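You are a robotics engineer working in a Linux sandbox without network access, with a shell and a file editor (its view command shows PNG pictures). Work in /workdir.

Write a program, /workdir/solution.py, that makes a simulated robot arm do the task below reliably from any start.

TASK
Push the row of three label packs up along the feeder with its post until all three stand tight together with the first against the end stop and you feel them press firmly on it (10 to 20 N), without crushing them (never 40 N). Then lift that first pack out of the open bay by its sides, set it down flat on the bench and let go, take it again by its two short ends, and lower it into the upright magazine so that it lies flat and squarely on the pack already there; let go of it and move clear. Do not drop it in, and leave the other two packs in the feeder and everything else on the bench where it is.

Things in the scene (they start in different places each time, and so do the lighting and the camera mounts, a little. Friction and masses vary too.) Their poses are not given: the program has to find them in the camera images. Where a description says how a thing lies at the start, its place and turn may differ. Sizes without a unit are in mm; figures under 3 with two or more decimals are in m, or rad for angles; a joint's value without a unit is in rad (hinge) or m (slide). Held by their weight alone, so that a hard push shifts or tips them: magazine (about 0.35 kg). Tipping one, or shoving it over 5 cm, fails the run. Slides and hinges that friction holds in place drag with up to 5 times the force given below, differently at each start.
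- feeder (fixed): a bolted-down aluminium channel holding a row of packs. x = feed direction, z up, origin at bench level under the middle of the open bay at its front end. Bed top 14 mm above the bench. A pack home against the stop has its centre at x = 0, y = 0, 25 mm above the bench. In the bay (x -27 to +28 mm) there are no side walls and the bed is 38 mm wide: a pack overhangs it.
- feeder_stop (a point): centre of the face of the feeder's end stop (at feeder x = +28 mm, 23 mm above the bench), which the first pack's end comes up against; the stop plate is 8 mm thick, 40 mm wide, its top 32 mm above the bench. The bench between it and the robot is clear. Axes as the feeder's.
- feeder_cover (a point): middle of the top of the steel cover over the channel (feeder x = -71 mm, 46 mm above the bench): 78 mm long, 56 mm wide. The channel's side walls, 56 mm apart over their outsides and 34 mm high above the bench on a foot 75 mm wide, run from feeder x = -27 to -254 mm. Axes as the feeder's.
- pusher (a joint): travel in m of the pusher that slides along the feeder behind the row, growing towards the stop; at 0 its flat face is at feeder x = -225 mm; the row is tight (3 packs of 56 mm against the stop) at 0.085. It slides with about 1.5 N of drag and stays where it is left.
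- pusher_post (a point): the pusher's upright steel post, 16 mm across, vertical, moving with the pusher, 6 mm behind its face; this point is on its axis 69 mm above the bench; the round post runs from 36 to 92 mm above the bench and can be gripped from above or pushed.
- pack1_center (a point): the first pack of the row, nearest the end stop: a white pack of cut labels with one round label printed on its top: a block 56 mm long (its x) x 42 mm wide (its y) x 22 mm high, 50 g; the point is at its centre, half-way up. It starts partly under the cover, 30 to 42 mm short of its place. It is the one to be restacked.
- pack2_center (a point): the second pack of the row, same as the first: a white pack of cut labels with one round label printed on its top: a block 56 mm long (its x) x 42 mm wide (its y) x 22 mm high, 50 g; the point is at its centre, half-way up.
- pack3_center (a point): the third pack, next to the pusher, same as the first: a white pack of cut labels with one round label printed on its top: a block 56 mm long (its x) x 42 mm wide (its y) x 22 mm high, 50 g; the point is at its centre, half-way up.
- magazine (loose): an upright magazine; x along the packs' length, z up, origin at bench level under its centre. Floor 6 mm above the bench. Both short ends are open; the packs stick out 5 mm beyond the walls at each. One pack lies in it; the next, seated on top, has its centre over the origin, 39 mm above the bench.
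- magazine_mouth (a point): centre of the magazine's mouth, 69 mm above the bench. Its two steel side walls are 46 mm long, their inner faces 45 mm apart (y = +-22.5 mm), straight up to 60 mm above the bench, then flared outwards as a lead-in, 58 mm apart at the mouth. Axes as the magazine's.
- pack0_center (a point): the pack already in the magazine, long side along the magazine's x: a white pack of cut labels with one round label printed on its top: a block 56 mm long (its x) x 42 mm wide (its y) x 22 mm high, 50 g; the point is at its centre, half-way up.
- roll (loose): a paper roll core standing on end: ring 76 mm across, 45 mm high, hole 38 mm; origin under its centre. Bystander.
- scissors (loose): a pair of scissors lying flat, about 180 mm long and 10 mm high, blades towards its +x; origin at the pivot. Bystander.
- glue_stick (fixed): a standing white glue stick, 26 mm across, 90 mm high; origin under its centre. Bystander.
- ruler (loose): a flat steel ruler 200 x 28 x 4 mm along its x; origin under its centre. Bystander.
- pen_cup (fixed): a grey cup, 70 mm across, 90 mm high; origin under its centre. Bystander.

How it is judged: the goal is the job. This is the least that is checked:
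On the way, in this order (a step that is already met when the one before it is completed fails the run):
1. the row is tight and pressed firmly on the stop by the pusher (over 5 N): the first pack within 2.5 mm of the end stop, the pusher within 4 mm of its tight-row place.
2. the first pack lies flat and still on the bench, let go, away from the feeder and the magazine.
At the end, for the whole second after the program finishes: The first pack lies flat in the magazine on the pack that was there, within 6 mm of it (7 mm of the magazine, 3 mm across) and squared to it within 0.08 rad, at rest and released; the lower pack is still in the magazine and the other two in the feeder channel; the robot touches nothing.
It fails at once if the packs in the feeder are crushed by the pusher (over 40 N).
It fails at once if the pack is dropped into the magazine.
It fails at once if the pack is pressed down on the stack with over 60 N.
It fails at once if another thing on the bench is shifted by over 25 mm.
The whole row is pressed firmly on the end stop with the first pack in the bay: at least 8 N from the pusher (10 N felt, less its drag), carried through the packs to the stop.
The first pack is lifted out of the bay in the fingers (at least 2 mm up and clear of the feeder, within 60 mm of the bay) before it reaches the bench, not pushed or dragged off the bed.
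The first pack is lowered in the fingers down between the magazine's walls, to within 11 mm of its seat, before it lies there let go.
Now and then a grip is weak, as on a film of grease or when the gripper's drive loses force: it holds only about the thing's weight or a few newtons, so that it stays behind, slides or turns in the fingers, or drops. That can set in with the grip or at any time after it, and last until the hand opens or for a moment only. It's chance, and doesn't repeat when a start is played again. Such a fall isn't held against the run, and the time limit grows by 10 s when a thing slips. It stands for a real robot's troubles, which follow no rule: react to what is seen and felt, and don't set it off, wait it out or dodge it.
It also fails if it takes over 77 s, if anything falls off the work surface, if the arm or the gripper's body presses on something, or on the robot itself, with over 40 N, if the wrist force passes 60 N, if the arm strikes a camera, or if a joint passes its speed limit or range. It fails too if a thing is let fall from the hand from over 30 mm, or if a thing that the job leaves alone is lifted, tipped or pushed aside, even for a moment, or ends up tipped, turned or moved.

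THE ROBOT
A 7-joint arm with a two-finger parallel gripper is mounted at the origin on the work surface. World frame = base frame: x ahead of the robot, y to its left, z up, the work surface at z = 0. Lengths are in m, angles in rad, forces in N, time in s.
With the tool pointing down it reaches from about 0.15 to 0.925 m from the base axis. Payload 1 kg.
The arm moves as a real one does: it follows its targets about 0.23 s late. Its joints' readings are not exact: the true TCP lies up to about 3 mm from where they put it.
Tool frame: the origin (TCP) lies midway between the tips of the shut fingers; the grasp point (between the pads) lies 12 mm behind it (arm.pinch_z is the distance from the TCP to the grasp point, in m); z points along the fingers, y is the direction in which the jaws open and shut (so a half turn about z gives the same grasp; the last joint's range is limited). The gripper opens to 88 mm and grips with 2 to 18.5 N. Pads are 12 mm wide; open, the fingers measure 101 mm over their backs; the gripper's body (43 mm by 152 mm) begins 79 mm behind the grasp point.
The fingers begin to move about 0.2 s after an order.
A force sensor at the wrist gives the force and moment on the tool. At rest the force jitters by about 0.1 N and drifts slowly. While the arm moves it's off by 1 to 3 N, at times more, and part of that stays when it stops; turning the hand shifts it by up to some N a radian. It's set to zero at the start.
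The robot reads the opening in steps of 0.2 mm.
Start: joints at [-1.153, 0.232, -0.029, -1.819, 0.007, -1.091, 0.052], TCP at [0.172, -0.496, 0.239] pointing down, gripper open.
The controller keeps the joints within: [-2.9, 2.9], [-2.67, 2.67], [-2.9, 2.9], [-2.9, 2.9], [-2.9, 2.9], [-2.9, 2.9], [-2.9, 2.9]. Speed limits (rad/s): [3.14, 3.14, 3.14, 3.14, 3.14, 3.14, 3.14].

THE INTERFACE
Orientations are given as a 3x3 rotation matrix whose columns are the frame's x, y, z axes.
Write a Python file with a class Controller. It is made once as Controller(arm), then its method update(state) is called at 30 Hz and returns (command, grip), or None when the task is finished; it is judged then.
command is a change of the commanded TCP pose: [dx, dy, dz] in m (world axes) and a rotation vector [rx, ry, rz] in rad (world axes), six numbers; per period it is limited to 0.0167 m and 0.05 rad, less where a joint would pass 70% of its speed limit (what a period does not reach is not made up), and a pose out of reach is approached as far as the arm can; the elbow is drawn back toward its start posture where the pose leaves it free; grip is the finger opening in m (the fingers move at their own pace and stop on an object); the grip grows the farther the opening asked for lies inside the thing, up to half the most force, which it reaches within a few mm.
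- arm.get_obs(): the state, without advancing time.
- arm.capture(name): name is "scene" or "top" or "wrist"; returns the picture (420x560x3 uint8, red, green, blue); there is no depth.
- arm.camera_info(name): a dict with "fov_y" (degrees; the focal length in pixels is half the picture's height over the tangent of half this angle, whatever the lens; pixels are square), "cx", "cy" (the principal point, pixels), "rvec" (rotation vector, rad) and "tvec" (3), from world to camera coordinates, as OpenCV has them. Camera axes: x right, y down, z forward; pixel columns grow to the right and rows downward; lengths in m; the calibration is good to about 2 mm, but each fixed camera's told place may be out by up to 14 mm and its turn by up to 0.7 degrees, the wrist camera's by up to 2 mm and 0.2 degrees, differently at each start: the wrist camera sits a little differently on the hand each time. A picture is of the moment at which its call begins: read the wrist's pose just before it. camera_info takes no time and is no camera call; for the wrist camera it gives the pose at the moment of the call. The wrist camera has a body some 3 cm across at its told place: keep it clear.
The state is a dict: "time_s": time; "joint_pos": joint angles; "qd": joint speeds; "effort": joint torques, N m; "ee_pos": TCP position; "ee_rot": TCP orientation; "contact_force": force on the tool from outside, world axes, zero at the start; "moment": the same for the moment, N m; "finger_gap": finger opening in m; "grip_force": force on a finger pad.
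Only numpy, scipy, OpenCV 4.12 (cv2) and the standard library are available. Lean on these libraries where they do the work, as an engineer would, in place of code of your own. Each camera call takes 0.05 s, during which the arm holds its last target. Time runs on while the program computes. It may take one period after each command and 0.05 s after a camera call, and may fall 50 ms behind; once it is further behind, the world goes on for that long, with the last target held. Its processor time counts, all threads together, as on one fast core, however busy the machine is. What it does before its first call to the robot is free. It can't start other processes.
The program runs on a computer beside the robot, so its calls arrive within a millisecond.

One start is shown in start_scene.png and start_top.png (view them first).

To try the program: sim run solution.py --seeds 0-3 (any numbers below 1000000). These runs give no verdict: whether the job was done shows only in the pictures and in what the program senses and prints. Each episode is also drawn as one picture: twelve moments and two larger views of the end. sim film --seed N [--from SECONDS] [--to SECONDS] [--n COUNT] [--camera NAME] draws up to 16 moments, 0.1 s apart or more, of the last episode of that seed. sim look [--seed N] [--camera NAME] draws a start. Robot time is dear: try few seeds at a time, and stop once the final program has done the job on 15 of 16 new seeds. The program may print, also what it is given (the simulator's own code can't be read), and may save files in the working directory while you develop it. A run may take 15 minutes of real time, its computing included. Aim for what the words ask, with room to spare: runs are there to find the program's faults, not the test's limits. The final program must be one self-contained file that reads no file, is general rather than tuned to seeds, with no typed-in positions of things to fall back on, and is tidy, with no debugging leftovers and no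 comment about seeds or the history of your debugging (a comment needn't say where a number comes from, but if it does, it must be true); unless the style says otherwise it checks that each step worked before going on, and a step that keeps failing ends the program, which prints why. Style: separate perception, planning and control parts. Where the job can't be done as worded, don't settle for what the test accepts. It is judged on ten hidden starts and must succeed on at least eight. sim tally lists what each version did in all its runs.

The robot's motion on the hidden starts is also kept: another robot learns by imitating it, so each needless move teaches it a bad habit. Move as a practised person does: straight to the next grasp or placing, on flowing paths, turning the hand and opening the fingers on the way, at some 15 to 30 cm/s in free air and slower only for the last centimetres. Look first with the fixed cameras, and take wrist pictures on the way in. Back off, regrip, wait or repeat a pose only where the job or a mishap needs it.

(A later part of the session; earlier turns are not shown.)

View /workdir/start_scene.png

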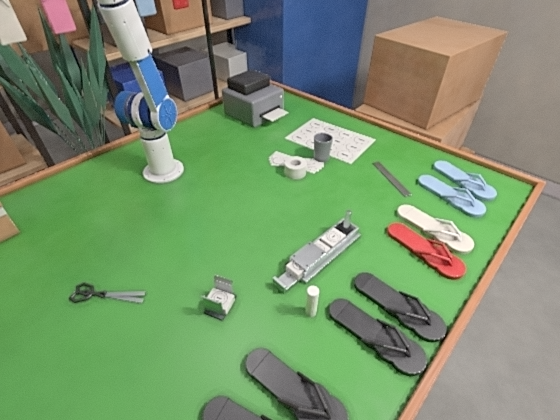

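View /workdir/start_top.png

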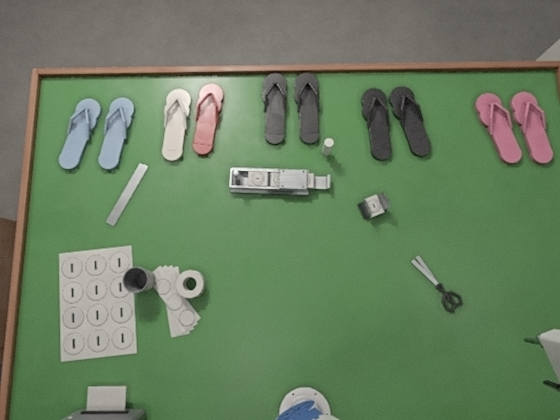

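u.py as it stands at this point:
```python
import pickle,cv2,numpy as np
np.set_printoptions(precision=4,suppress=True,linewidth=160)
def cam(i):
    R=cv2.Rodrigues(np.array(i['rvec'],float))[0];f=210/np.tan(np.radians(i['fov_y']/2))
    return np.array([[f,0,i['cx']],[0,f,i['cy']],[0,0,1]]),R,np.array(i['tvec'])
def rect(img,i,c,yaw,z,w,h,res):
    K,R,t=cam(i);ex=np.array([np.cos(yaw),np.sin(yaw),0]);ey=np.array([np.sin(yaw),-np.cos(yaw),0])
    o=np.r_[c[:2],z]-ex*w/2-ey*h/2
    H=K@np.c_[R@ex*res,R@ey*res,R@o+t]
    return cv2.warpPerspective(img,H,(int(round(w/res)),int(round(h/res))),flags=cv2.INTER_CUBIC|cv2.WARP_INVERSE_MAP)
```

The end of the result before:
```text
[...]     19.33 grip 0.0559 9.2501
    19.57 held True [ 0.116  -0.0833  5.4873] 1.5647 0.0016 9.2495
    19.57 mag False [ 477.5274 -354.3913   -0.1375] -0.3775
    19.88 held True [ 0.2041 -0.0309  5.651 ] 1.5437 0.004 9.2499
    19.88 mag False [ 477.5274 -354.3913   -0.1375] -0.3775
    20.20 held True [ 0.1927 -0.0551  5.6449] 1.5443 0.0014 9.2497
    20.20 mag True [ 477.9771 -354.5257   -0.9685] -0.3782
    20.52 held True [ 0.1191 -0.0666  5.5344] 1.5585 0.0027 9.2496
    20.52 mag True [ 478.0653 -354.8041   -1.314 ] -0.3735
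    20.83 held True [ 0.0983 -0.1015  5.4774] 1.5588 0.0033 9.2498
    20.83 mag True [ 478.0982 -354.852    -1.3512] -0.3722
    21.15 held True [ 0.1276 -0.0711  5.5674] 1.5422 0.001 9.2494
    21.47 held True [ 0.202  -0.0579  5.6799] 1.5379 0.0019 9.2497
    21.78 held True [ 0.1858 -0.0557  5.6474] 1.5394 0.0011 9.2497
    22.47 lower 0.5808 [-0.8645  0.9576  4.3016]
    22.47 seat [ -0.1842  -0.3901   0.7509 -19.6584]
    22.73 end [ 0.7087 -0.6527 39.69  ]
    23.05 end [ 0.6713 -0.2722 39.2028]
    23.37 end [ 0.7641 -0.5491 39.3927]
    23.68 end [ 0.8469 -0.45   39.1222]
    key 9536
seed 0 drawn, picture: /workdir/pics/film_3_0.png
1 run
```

View /workdir/pics/film_3_0.png

```bash
cd /workdir; cat > show.py <<'E'
from u import *
import sys
L,P=pickle.load(open(f'data/run_{sys.argv[1]}.pkl','rb'))
a,b=float(sys.argv[2]),float(sys.argv[3]);st=int(sys.argv[4]) if len(sys.argv)>4 else 2
for s,t,g,o in L[::st]:
    if a<=s['time_s']<=b:
        y=np.arctan2(s['ee_rot'][1,0],s['ee_rot'][0,0])
        print(f"{s['time_s']:.2f}",np.round(t*1e3,1),np.round(np.r_[s['ee_pos'],y]*1e3,1),np.round(o*1e3,1),np.round(s['contact_force'],1),round(s['finger_gap']*1e3,1),round(s['grip_force'],1))
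I=[]
for n,p,i,o in P:
    if a<=o['time_s']<=b:
        p=p[...,::-1].copy();cv2.putText(p,'%.2f'%o['time_s'],(5,20),0,.7,(0,255,255),2);I.append(p)
I=I[:12];I+=[I[0]*0]*(-len(I)%3)
cv2.imwrite('m.png',np.vstack([np.hstack(I[i:i+3]) for i in range(0,len(I),3)]))
E
python3 show.py 9536 3.3 11.5 3;  python3 show.py 9536 19.3 23 2
```

View /workdir/m.png

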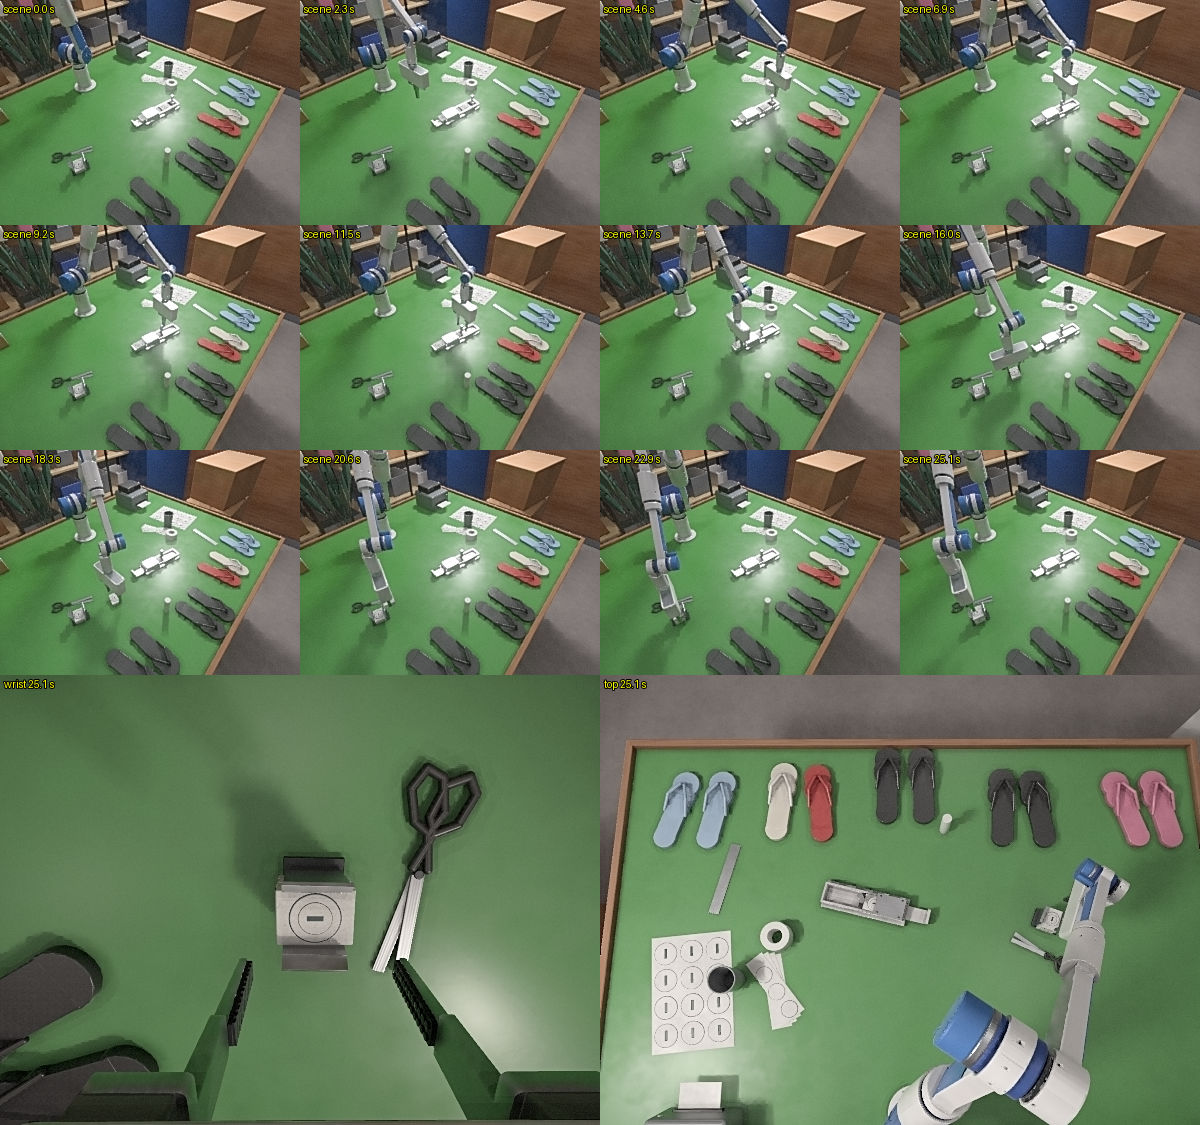

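```text
3.30 [  555.2   236.6   110.5 -1809.3] [  534.6   192.    120.  -1772.4] [-0.  -0.1  0.1 -0.1] [ 1.7 -1.4 -0.4] 0.6 0.0
3.40 [  557.1   240.7   106.1 -1812.2] [  543.3   212.2   116.5 -1787. ] [-0.  -0.1  0.1 -0.1] [ 1.  -1.2  0.6] 0.6 0.0
3.50 [  557.3   241.1    96.7 -1812.6] [  549.8   227.4   113.2 -1797.2] [-0.  -0.1  0.1 -0.1] [ 2.2 -0.  -0.7] 0.6 0.0
3.60 [  557.3   241.1    84.4 -1812.6] [  553.7   235.1   108.3 -1804.5] [-0.  -0.1  0.1 -0.1] [ 1.2 -0.4 -0.7] 0.6 0.0
3.70 [  557.3   241.1    74.2 -1812.6] [  555.8   238.2   100.3 -1809. ] [-0.  -0.1  0.1 -0.1] [ 1.6 -1.1  0.4] 0.6 0.0
3.80 [  557.3   241.1    69.6 -1812.6] [  557.3   239.5    90.3 -1811.4] [-0.  -0.1  0.1 -0.1] [ 2.  -1.1  0.4] 0.6 0.0
3.90 [  557.3   241.1    69.1 -1812.6] [  558.    240.1    80.9 -1812.9] [-0.  -0.1  0.1 -0.1] [ 1.9 -1.1 -0.9] 0.6 0.0
4.00 [  557.3   241.1    69.1 -1812.6] [  557.6   240.2    74.4 -1813.4] [-0.  -0.1  0.1 -0.1] [ 1.  -0.4 -0.2] 0.6 0.0
4.10 [  557.3   241.     69.1 -1812.6] [  557.5   240.4    71.4 -1813. ] [-0.  -0.2  0.1 -0.2] [ 1.7 -0.9 -0.1] 0.6 0.0
4.20 [  556.9   239.7    69.1 -1812.6] [  557.    240.4    70.1 -1812.7] [-0.  -0.2  0.1 -0.2] [ 1.8 -0.8  0.2] 0.6 0.0
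4.30 [  556.    235.8    69.1 -1812.6] [  556.5   240.1    69.4 -1812.3] [-0.  -0.2  0.1 -0.2] [ 1.8 -0.8  0. ] 0.6 0.0
4.40 [  554.3   228.9    69.1 -1812.6] [  556.5   239.1    69.1 -1812. ] [-0.  -0.2  0.1 -0.2] [ 1.2 -0.5 -0.1] 0.6 0.0
4.50 [  552.    219.8    69.1 -1812.6] [  556.8   236.6    68.8 -1812. ] [-0.  -0.2  0.1 -0.2] [ 1.9 -0.5 -0.3] 0.6 0.0
4.60 [  549.6   210.     69.1 -1812.6] [  555.1   231.4    68.5 -1810.9] [-0.  -0.2  0.1 -0.2] [ 2.  -0.2 -0.1] 0.6 0.0
4.70 [  547.2   200.2    69.1 -1812.6] [  552.7   224.     68.8 -1810.1] [-0.  -0.2  0.1 -0.2] [ 1.4 -1.3  0.2] 0.6 0.0
4.80 [  544.8   190.4    69.1 -1812.6] [  550.8   216.4    69.  -1809.4] [-0.  -0.2  0.1 -0.2] [ 3.   1.7 -3.4] 0.6 1.5
4.90 [  542.3   180.6    69.1 -1812.6] [  548.5   207.2    69.1 -1808.7] [-0.  -0.2  0.1 -0.2] [ 3.6  1.7 -2.5] 0.6 1.6
5.00 [  540.    170.8    69.1 -1812.6] [  545.9   196.7    69.1 -1809.8] [-0.  -0.2  0.1 -0.2] [ 3.5  1.8 -2.7] 0.6 1.6
5.10 [  537.9   162.3    69.1 -1812.6] [  543.4   186.3    69.1 -1810.6] [-0.  -0.2  0.1 -0.2] [ 1.6  2.8 -3.6] 0.6 1.7
5.20 [  536.4   156.4    69.1 -1812.6] [  540.9   176.3    69.2 -1811.3] [-0.  -0.2  0.1 -0.2] [ 2.3  1.8 -3.4] 0.6 1.7
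5.30 [  535.7   153.5    69.1 -1812.6] [  538.7   167.3    69.2 -1811.9] [-0.  -0.2  0.1 -0.2] [ 2.3  2.3 -2.8] 0.4 1.6
5.40 [  535.5   152.8    69.1 -1812.6] [  537.    160.4    69.2 -1812.4] [-0.  -0.2  0.1 -0.2] [ 0.9  3.2 -3. ] 0.4 1.6
5.50 [  535.3   152.2    69.1 -1812.6] [  535.9   156.1    69.2 -1812.6] [-0.  -0.2  0.1 -0.2] [ 0.6  2.3 -2.1] 0.4 1.5
5.60 [  535.2   151.6    69.1 -1812.6] [  535.4   153.6    69.2 -1813.2] [-0.  -0.2  0.1 -0.2] [-0.2  3.1 -1. ] 0.4 1.4
5.70 [  535.1   151.     69.1 -1812.6] [  535.5   151.9    69.3 -1813.8] [-0.  -0.2  0.1 -0.2] [ 0.   2.8 -0.9] 0.4 1.5
5.80 [  534.9   150.4    69.1 -1812.6] [  535.3   151.1    69.3 -1813.6] [-0.  -0.2  0.1 -0.2] [ 0.2  3.  -1.1] 0.6 1.5
5.90 [  534.8   149.8    69.1 -1812.6] [  535.2   150.6    69.3 -1813.1] [-0.  -0.2  0.1 -0.2] [ 0.3  2.7 -1.4] 0.6 1.5
6.00 [  534.6   149.3    69.1 -1812.6] [  535.1   150.1    69.3 -1812.8] [-0.  -0.2  0.1 -0.2] [ 0.6  3.  -1.7] 0.6 1.5
6.10 [  534.5   148.7    69.1 -1812.6] [  535.    149.6    69.4 -1812.6] [-0.  -0.2  0.1 -0.2] [ 0.7  3.1 -1.8] 0.6 1.5
6.20 [  534.3   148.1    69.1 -1812.6] [  534.8   149.     69.4 -1812.6] [-0.  -0.2  0.1 -0.2] [ 0.8  2.8 -2.3] 0.6 1.5
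6.30 [  534.2   147.5    69.1 -1812.6] [  534.7   148.4    69.4 -1812.5] [-0.  -0.2  0.1 -0.2] [ 0.8  2.5 -2.8] 0.6 1.5
6.40 [  534.1   146.9    69.1 -1812.6] [  534.7   148.1    69.5 -1812.4] [-0.  -0.2  0.1 -0.2] [ 1.4  3.3 -2.9] 0.6 1.9
6.50 [  533.9   146.4    69.1 -1812.6] [  534.7   148.1    69.5 -1811.6] [-0.  -0.2  0.1 -0.2] [ 2.3  4.1 -4. ] 0.6 2.3
6.60 [  533.8   145.9    69.1 -1812.6] [  534.6   148.1    69.5 -1811.1] [-0.  -0.2  0.1 -0.2] [ 3.3  4.8 -5.1] 0.6 2.8
6.70 [  533.7   145.4    69.1 -1812.6] [  534.6   148.1    69.6 -1810.4] [-0.  -0.2  0.1 -0.2] [ 4.   5.4 -6. ] 0.6 3.1
6.80 [  533.6   145.     69.1 -1812.6] [  534.6   148.1    69.6 -1809.8] [-0.  -0.2  0.1 -0.2] [ 4.4  5.9 -6.9] 0.6 3.4
6.90 [  533.5   144.5    69.1 -1812.6] [  534.6   148.1    69.6 -1809.2] [-0.  -0.2  0.1 -0.2] [ 4.8  6.3 -7. ] 0.6 3.7
7.00 [  533.4   144.2    69.1 -1812.6] [  534.6   148.1    69.6 -1808.7] [-0.  -0.2  0.1 -0.2] [ 5.4  6.9 -8. ] 0.6 4.0
7.10 [  533.3   143.8    69.1 -1812.6] [  534.6   148.     69.6 -1808.3] [-0.  -0.2  0.1 -0.2] [ 5.4  7.2 -7.8] 0.6 4.2
7.20 [  533.2   143.5    69.1 -1812.6] [  534.6   148.     69.7 -1807.9] [-0.  -0.2  0.1 -0.2] [ 5.6  7.5 -8.2] 0.6 4.3
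7.30 [  533.1   143.2    69.1 -1812.6] [  534.6   148.     69.6 -1807.5] [-0.  -0.2  0.1 -0.2] [ 5.8  7.8 -8.4] 0.6 4.5
7.40 [  533.1   142.9    69.1 -1812.6] [  534.6   148.     69.6 -1807.2] [-0.  -0.2  0.1 -0.2] [ 6.   8.  -8.5] 0.6 4.7
7.50 [  533.    142.6    69.1 -1812.6] [  534.6   148.     69.7 -1806.9] [-0.  -0.2  0.1 -0.2] [ 6.2  8.2 -8.8] 0.6 4.8
7.60 [  532.9   142.3    69.1 -1812.6] [  534.6   148.     69.7 -1806.5] [-0.  -0.2  0.1 -0.2] [ 6.4  8.5 -9.1] 0.6 5.0
7.70 [  532.8   142.     69.1 -1812.6] [  534.6   148.     69.7 -1806.2] [-0.  -0.2  0.1 -0.2] [ 6.5  8.8 -9.2] 0.6 5.1
7.80 [  532.8   141.8    69.1 -1812.6] [  534.6   148.     69.7 -1805.9] [-0.  -0.2  0.1 -0.2] [ 6.8  9.2 -9.4] 0.6 5.2
7.90 [  532.7   141.6    69.1 -1812.6] [  534.6   148.     69.7 -1805.6] [-0.  -0.2  0.1 -0.2] [ 6.8  9.4 -9.6] 0.6 5.3
8.00 [  532.7   141.3    69.1 -1812.6] [  534.6   148.     69.7 -1805.4] [-0.  -0.2  0.1 -0.2] [ 7.   9.5 -9.7] 0.6 5.5
8.10 [  532.6   141.1    69.1 -1812.6] [  534.6   148.     69.7 -1805.1] [-0.  -0.2  0.1 -0.2] [ 7.2  9.8 -9.8] 0.6 5.6
8.20 [  532.6   140.9    69.1 -1812.6] [  534.6   148.     69.7 -1804.9] [-0.  -0.2  0.1 -0.2] [  7.3   9.9 -10. ] 0.6 5.7
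8.30 [  532.5   140.7    69.1 -1812.6] [  534.6   148.     69.7 -1804.7] [-0.  -0.2  0.1 -0.2] [  7.5  10.  -10.2] 0.4 5.8
8.40 [  532.5   140.6    69.1 -1812.6] [  534.6   148.     69.7 -1804.5] [-0.  -0.2  0.1 -0.2] [  7.4  10.1 -10.2] 0.4 5.9
8.50 [  532.4   140.4    69.1 -1812.6] [  534.6   148.     69.7 -1804.2] [-0.  -0.2  0.1 -0.2] [  7.6  10.4 -10.4] 0.4 5.9
8.60 [  532.4   140.2    69.1 -1812.6] [  534.6   148.     69.7 -1804.1] [-0.  -0.2  0.1 -0.2] [  7.6  10.5 -10.4] 0.4 6.0
8.70 [  532.4   140.1    69.1 -1812.6] [  534.6   148.     69.7 -1803.9] [-0.  -0.2  0.1 -0.2] [  7.8  10.6 -10.6] 0.4 6.1
8.80 [  532.3   139.9    69.1 -1812.6] [  534.6   148.     69.7 -1803.7] [-0.  -0.2  0.1 -0.2] [  7.8  10.8 -10.7] 0.4 6.2
8.90 [  532.3   139.8    69.1 -1812.6] [  534.6   148.     69.7 -1803.5] [-0.  -0.2  0.1 -0.2] [  7.8  10.9 -10.8] 0.4 6.3
9.00 [  532.3   139.6    69.1 -1812.6] [  534.6   148.     69.7 -1803.4] [-0.  -0.2  0.1 -0.2] [  7.9  11.  -10.8] 0.4 6.3
9.10 [  532.2   139.5    69.1 -1812.6] [  534.5   148.     69.7 -1803.2] [-0.  -0.2  0.1 -0.2] [  7.9  11.2 -10.9] 0.4 6.4
9.20 [  532.2   139.4    69.1 -1812.6] [  534.5   147.9    69.7 -1803.1] [-0.  -0.2  0.1 -0.2] [  8.1  11.2 -11.1] 0.4 6.4
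9.30 [  532.2   139.3    69.1 -1812.6] [  534.5   147.9    69.7 -1803. ] [-0.  -0.2  0.1 -0.2] [  8.1  11.3 -11.1] 0.4 6.5
9.40 [  532.1   139.2    69.1 -1812.6] [  534.6   147.9    69.7 -1802.8] [-0.  -0.2  0.1 -0.2] [  8.2  11.4 -11.1] 0.4 6.6
9.50 [  532.1   139.1    69.1 -1812.6] [  534.6   147.9    69.7 -1802.7] [-0.  -0.2  0.1 -0.2] [  8.1  11.5 -11.3] 0.4 6.6
9.60 [  532.1   139.     69.1 -1812.6] [  534.5   147.9    69.7 -1802.6] [-0.  -0.2  0.1 -0.2] [  8.3  11.6 -11.2] 0.4 6.7
9.70 [  532.1   138.9    69.1 -1812.6] [  534.5   148.     69.7 -1802.4] [-0.  -0.2  0.1 -0.2] [  8.3  11.7 -11.3] 0.4 6.7
9.80 [  532.    138.8    69.1 -1812.6] [  534.5   147.9    69.7 -1802.4] [-0.  -0.2  0.1 -0.2] [  8.4  11.8 -11.5] 0.4 6.8
9.90 [  532.    138.7    69.1 -1812.6] [  534.5   147.9    69.7 -1802.3] [-0.  -0.2  0.1 -0.2] [  8.4  11.9 -11.5] 0.4 6.8
10.00 [  532.    138.6    69.1 -1812.6] [  534.5   147.9    69.7 -1802.2] [-0.  -0.2  0.1 -0.2] [  8.5  11.9 -11.5] 0.4 6.9
10.10 [  532.    138.5    69.1 -1812.6] [  534.5   147.9    69.7 -1802.1] [-0.  -0.2  0.1 -0.2] [  8.5  11.9 -11.5] 0.4 6.9
10.20 [  532.    138.4    69.1 -1812.6] [  534.5   147.9    69.7 -1802. ] [-0.  -0.2  0.1 -0.2] [  8.5  12.  -11.6] 0.4 6.9
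10.30 [  531.9   138.4    69.1 -1812.6] [  534.5   147.9    69.7 -1801.9] [-0.  -0.2  0.1 -0.2] [  8.6  12.  -11.6] 0.4 7.0
10.40 [  531.9   138.3    69.1 -1812.6] [  534.5   147.9    69.7 -1801.8] [-0.  -0.2  0.1 -0.2] [  8.6  12.2 -11.7] 0.4 7.0
10.50 [  532.1   139.1    69.1 -1812.6] [  534.5   147.9    69.8 -1801.7] [-0.  -0.2  0.1 -0.2] [  8.7  12.3 -11.6] 0.4 7.0
10.60 [  533.8   146.     69.1 -1812.6] [  534.5   147.9    69.7 -1801.8] [-0.  -0.2  0.1 -0.2] [  8.7  12.1 -11.5] 0.4 6.9
10.70 [  535.    150.8    69.1 -1812.6] [  534.6   148.     69.7 -1802.7] [0.2 0.8 0.2 1. ] [ 7.5  9.1 -9.6] 0.4 5.4
10.80 [  535.    150.9    69.1 -1812.6] [  534.6   148.     69.7 -1806.7] [0.2 0.8 0.2 1. ] [ 4.1  4.9 -5.7] 0.6 3.2
10.90 [  535.    150.9    69.1 -1812.6] [  533.7   147.9    69.8 -1809.7] [0.2 0.7 0.3 1.2] [ 1.6  0.2 -0.1] 6.7 0.3
11.00 [  535.    150.8    69.1 -1812.6] [  535.    145.1    70.3 -1816.1] [ 0.2 -0.3  0.5  0.5] [ 1.9 -1.  -0.3] 23.8 0.0
11.15 [  534.4   148.4    69.1 -1812.6] [  535.5   146.2    69.8 -1817.6] [ 0.3 -1.   0.6 -0.2] [ 1.3 -0.8 -0.3] 51.6 0.0
11.25 [  532.4   140.4    69.1 -1812.6] [  535.4   147.1    69.5 -1817. ] [ 0.3 -1.4  0.7 -0.8] [ 1.5 -0.7 -0.1] 60.7 0.0
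11.40 [  526.3   115.4    69.1 -1812.6] [  534.6   145.9    68.8 -1812.3] [ 0.4 -1.6  0.7 -1.1] [ 1.8 -0.9 -0.3] 62.0 0.0
11.50 [  520.8    93.     69.1 -1812.6] [  531.9   139.8    68.1 -1808.3] [ 0.4 -1.6  0.7 -1.1] [ 1.7 -0.6 -1.7] 62.0 0.0
19.30 [  526.5  -199.1     5.6 -1947.8] [  526.1  -198.9     5.  -1947.6] [ 0.3 -0.8  0.5 -0.1] [ 1.7 -0.8  2.1] 55.9 9.3
19.37 [  526.5  -199.1     5.6 -1947.8] [  526.1  -198.9     5.  -1947.6] [ 0.3 -0.8  0.4 -0.1] [ 1.5 -0.7  1.3] 55.9 9.3
19.43 [  526.5  -199.1     6.3 -1947.8] [  526.1  -198.9     5.  -1947.7] [ 0.3 -0.8  0.4 -0.1] [ 1.8 -0.9  0.6] 55.9 9.2
19.50 [  526.5  -199.1     8.7 -1947.8] [  526.1  -198.9     5.  -1947.8] [ 0.2 -0.8  0.3 -0.1] [ 1.9 -1.1 -0.1] 55.9 9.3
19.57 [  526.5  -199.1    19.1 -1947.8] [  525.9  -198.7     5.1 -1947.8] [ 0.2 -0.7  0.2 -0.1] [ 2.  -1.1 -0.5] 55.9 9.2
19.68 [  526.2  -200.     28.5 -1947.8] [  526.1  -198.7     7.2 -1947.7] [ 0.1 -0.7  0.2 -0.1] [ 1.8 -0.7 -0.9] 55.9 9.2
19.75 [  525.4  -202.6    39.7 -1947.7] [  525.5  -198.6    10.1 -1947.7] [ 0.1 -0.7  0.2 -0.1] [ 1.5 -1.3 -0.7] 55.9 9.2
19.82 [  523.8  -207.6    51.4 -1947.5] [  524.5  -198.5    15.5 -1947.6] [ 0.1 -0.7  0.2 -0.1] [ 1.4 -1.5 -0.6] 55.9 9.3
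19.88 [  519.2  -222.3    69.6 -1946.9] [  524.3  -199.4    23.6 -1947.2] [ 0.1 -0.7  0.2 -0.1] [ 0.9 -1.5 -1.6] 55.9 9.2
20.00 [  515.7  -233.5    77.1 -1946.4] [  524.6  -204.3    41.1 -1947.2] [ 0.1 -0.7  0.2 -0.1] [ 2.5 -0.9 -0.9] 55.9 9.2
20.07 [  511.8  -245.7    81.8 -1945.3] [  523.4  -208.9    50.6 -1945.9] [ 0.1 -0.7  0.2 -0.1] [ 2.5 -0.8 -1.9] 55.9 9.2
20.13 [  507.9  -258.2    84.1 -1943.8] [  521.3  -216.7    60.5 -1945. ] [ 0.1 -0.7  0.2 -0.1] [ 2.9 -1.9 -0.7] 55.9 9.2
20.20 [  501.   -280.     84.7 -1939.8] [  518.5  -227.     69.2 -1945.1] [ 0.1 -0.7  0.2 -0.1] [ 1.7 -1.3  0.3] 55.9 9.2
20.32 [  497.1  -292.4    84.7 -1937. ] [  512.2  -247.1    79.1 -1946.3] [ 0.1 -0.7  0.2 -0.1] [ 2.5 -0.9 -0.6] 55.9 9.2
20.38 [  493.2  -304.8    84.7 -1933.9] [  508.6  -257.8    81.9 -1944.1] [ 0.1 -0.7  0.2 -0.1] [ 2.4 -0.7 -0.4] 55.9 9.2
20.45 [  489.4  -317.2    84.7 -1931. ] [  504.6  -270.1    83.7 -1941.9] [ 0.1 -0.7  0.2 -0.1] [ 1.2 -0.2 -0.7] 55.9 9.2
20.52 [  483.5  -336.3    84.7 -1926.6] [  500.6  -283.1    85.4 -1939.9] [ 0.1 -0.7  0.2 -0.1] [ 0.9 -1.4 -0.1] 55.9 9.2
20.63 [  481.1  -344.5    84.7 -1926.1] [  493.8  -304.9    86.6 -1936.7] [ 0.1 -0.7  0.2 -0.1] [ 2.  -2.2 -1. ] 55.9 9.2
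20.70 [  479.5  -350.1    84.7 -1927.8] [  490.2  -315.6    86.8 -1933.8] [ 0.1 -0.7  0.2 -0.1] [ 2.7 -1.  -1.6] 55.9 9.2
20.77 [  478.6  -353.3    84.7 -1930.2] [  486.8  -326.6    86.9 -1932. ] [ 0.1 -0.7  0.2 -0.1] [ 0.8 -1.1 -1.3] 55.9 9.2
20.83 [  478.2  -354.7    84.7 -1931.9] [  483.8  -336.3    86.8 -1931.7] [ 0.1 -0.7  0.2 -0.1] [ 1.5 -1.3 -0.1] 55.9 9.2
20.95 [  478.2  -354.8    84.7 -1931.5] [  480.3  -347.3    86.1 -1932.2] [ 0.1 -0.7  0.2 -0.1] [ 1.3 -1.6 -0.4] 55.9 9.2
21.02 [  478.2  -354.8    84.7 -1931.1] [  479.3  -350.4    85.7 -1932.2] [ 0.1 -0.7  0.2 -0.1] [ 1.7 -1.  -0.5] 55.9 9.2
21.08 [  478.2  -354.8    84.7 -1931. ] [  478.8  -352.1    85.4 -1931.8] [ 0.2 -0.6  0.2 -0.2] [ 2.1 -1.4 -0.5] 55.9 9.2
21.15 [  478.2  -354.8    83.9 -1931. ] [  478.6  -353.     85.2 -1931.1] [ 0.2 -0.4  0.3 -0.1] [ 2.1 -0.8 -0.4] 55.9 9.2
21.27 [  478.2  -354.8    82.3 -1931. ] [  478.6  -353.7    85.  -1929.4] [ 0.2 -0.4  0.3  0. ] [ 2.1 -0.8 -0.3] 55.9 9.2
21.33 [  478.2  -354.8    79.5 -1931. ] [  478.6  -354.     84.8 -1929.5] [ 0.2 -0.3  0.4  0.2] [ 2.1 -0.8 -0.3] 55.9 9.2
21.40 [  478.2  -354.8    75.7 -1931. ] [  478.7  -354.4    84.4 -1929.6] [ 0.3 -0.3  0.4  0.3] [ 1.9 -0.4 -0.4] 55.9 9.2
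21.47 [  478.2  -354.8    67.  -1931. ] [  479.3  -355.     83.3 -1929.9] [ 0.4 -0.3  0.5  0.4] [ 1.9 -1.2 -0.4] 55.9 9.2
21.58 [  478.2  -354.8    61.6 -1931. ] [  479.2  -355.2    79.  -1930.3] [ 0.4 -0.3  0.5  0.4] [ 1.5 -0.6 -0.7] 55.9 9.2
21.65 [  478.2  -354.8    56.2 -1931. ] [  478.9  -355.2    75.4 -1930.6] [ 0.4 -0.3  0.5  0.4] [ 1.8 -0.1 -0.3] 55.9 9.2
21.72 [  478.2  -354.8    50.8 -1931. ] [  478.6  -355.2    70.6 -1930.9] [ 0.4 -0.3  0.5  0.4] [ 1.8 -1.  -0.2] 55.9 9.2
21.78 [  478.2  -354.8    42.2 -1931. ] [  478.3  -355.1    65.2 -1931. ] [ 0.4 -0.3  0.5  0.4] [ 2.3 -0.  -0.4] 55.9 9.2
21.90 [  478.2  -354.8    38.5 -1931. ] [  478.   -354.9    56.  -1931.2] [ 0.4 -0.3  0.5  0.4] [ 1.7 -0.9 -0.1] 55.9 9.2
21.97 [  478.2  -354.8    35.9 -1931. ] [  478.   -355.     51.3 -1931.2] [ 0.4 -0.3  0.5  0.4] [ 1.4 -0.5 -0.1] 55.9 9.2
22.03 [  478.2  -354.8    33.9 -1931. ] [  478.   -355.     46.6 -1931.3] [ 0.4 -0.3  0.5  0.4] [ 1.5 -0.7 -0. ] 55.9 9.2
22.10 [  478.2  -354.8    32.7 -1931. ] [  477.9  -355.     42.3 -1931.3] [ 0.4 -0.3  0.5  0.4] [ 2.  -1.5  0.1] 55.9 9.2
22.17 [  478.2  -354.8    32.1 -1931. ] [  477.9  -354.9    38.8 -1931.3] [ 0.4 -0.3  0.5  0.4] [ 1.8 -0.7 -0.9] 55.9 9.2
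22.23 [  478.2  -354.8    31.5 -1931. ] [  477.9  -354.9    36.3 -1931.3] [ 0.4 -0.3  0.5  0.4] [ 1.5 -1.1 -0.2] 55.9 9.2
22.30 [  478.2  -354.8    31.  -1931. ] [  477.9  -355.     34.5 -1931.3] [ 0.4 -0.3  0.5  0.4] [ 2.  -0.6 -0.6] 55.9 9.2
22.37 [  478.2  -354.8    30.5 -1931. ] [  478.   -355.     33.3 -1931.3] [ 0.4 -0.3  0.5  0.4] [ 1.9 -0.4 -0.5] 55.9 9.2
22.43 [  478.2  -354.8    29.9 -1931. ] [  478.   -355.1    32.8 -1931.3] [ 0.4 -0.3  0.5  0.4] [1.1 0.5 5.3] 55.9 9.3
22.50 [  478.2  -354.8    32.8 -1931. ] [  478.2  -355.3    32.7 -1931.3] [ 0.4 -0.3  0.5  0.4] [0.3 0.9 7.7] 55.9 9.3
22.57 [  478.2  -354.8    32.8 -1931. ] [  478.4  -355.5    32.7 -1931.4] [ 0.4 -0.3  0.5  0.4] [-0.1  1.4 10. ] 55.9 9.3
22.63 [  478.2  -354.8    32.8 -1931. ] [  478.5  -355.6    32.7 -1931.4] [ 0.4 -0.3  0.5  0.4] [-0.1  1.   8.6] 55.9 9.3
22.70 [  478.2  -354.8    32.8 -1931. ] [  478.8  -355.7    32.3 -1931.4] [ 0.4 -0.3  0.5  0.4] [ 2.  -1.  -0.3] 58.0 0.0
22.82 [  478.2  -354.8    33.2 -1931. ] [  478.1  -355.     31.7 -1931.2] [ 0.3 -0.3  0.4  0.3] [ 2.1 -0.5 -0.2] 70.3 0.0
22.88 [  478.2  -354.8    35.1 -1931. ] [  477.9  -355.     31.5 -1931.3] [ 0.3 -0.4  0.3  0.3] [ 2.  -0.6  0.1] 71.6 0.0
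22.95 [  478.2  -354.8    39.4 -1931. ] [  477.8  -354.9    31.6 -1931.3] [ 0.3 -0.4  0.2  0.3] [ 1.8 -0.7  0.1] 71.8 0.0
```

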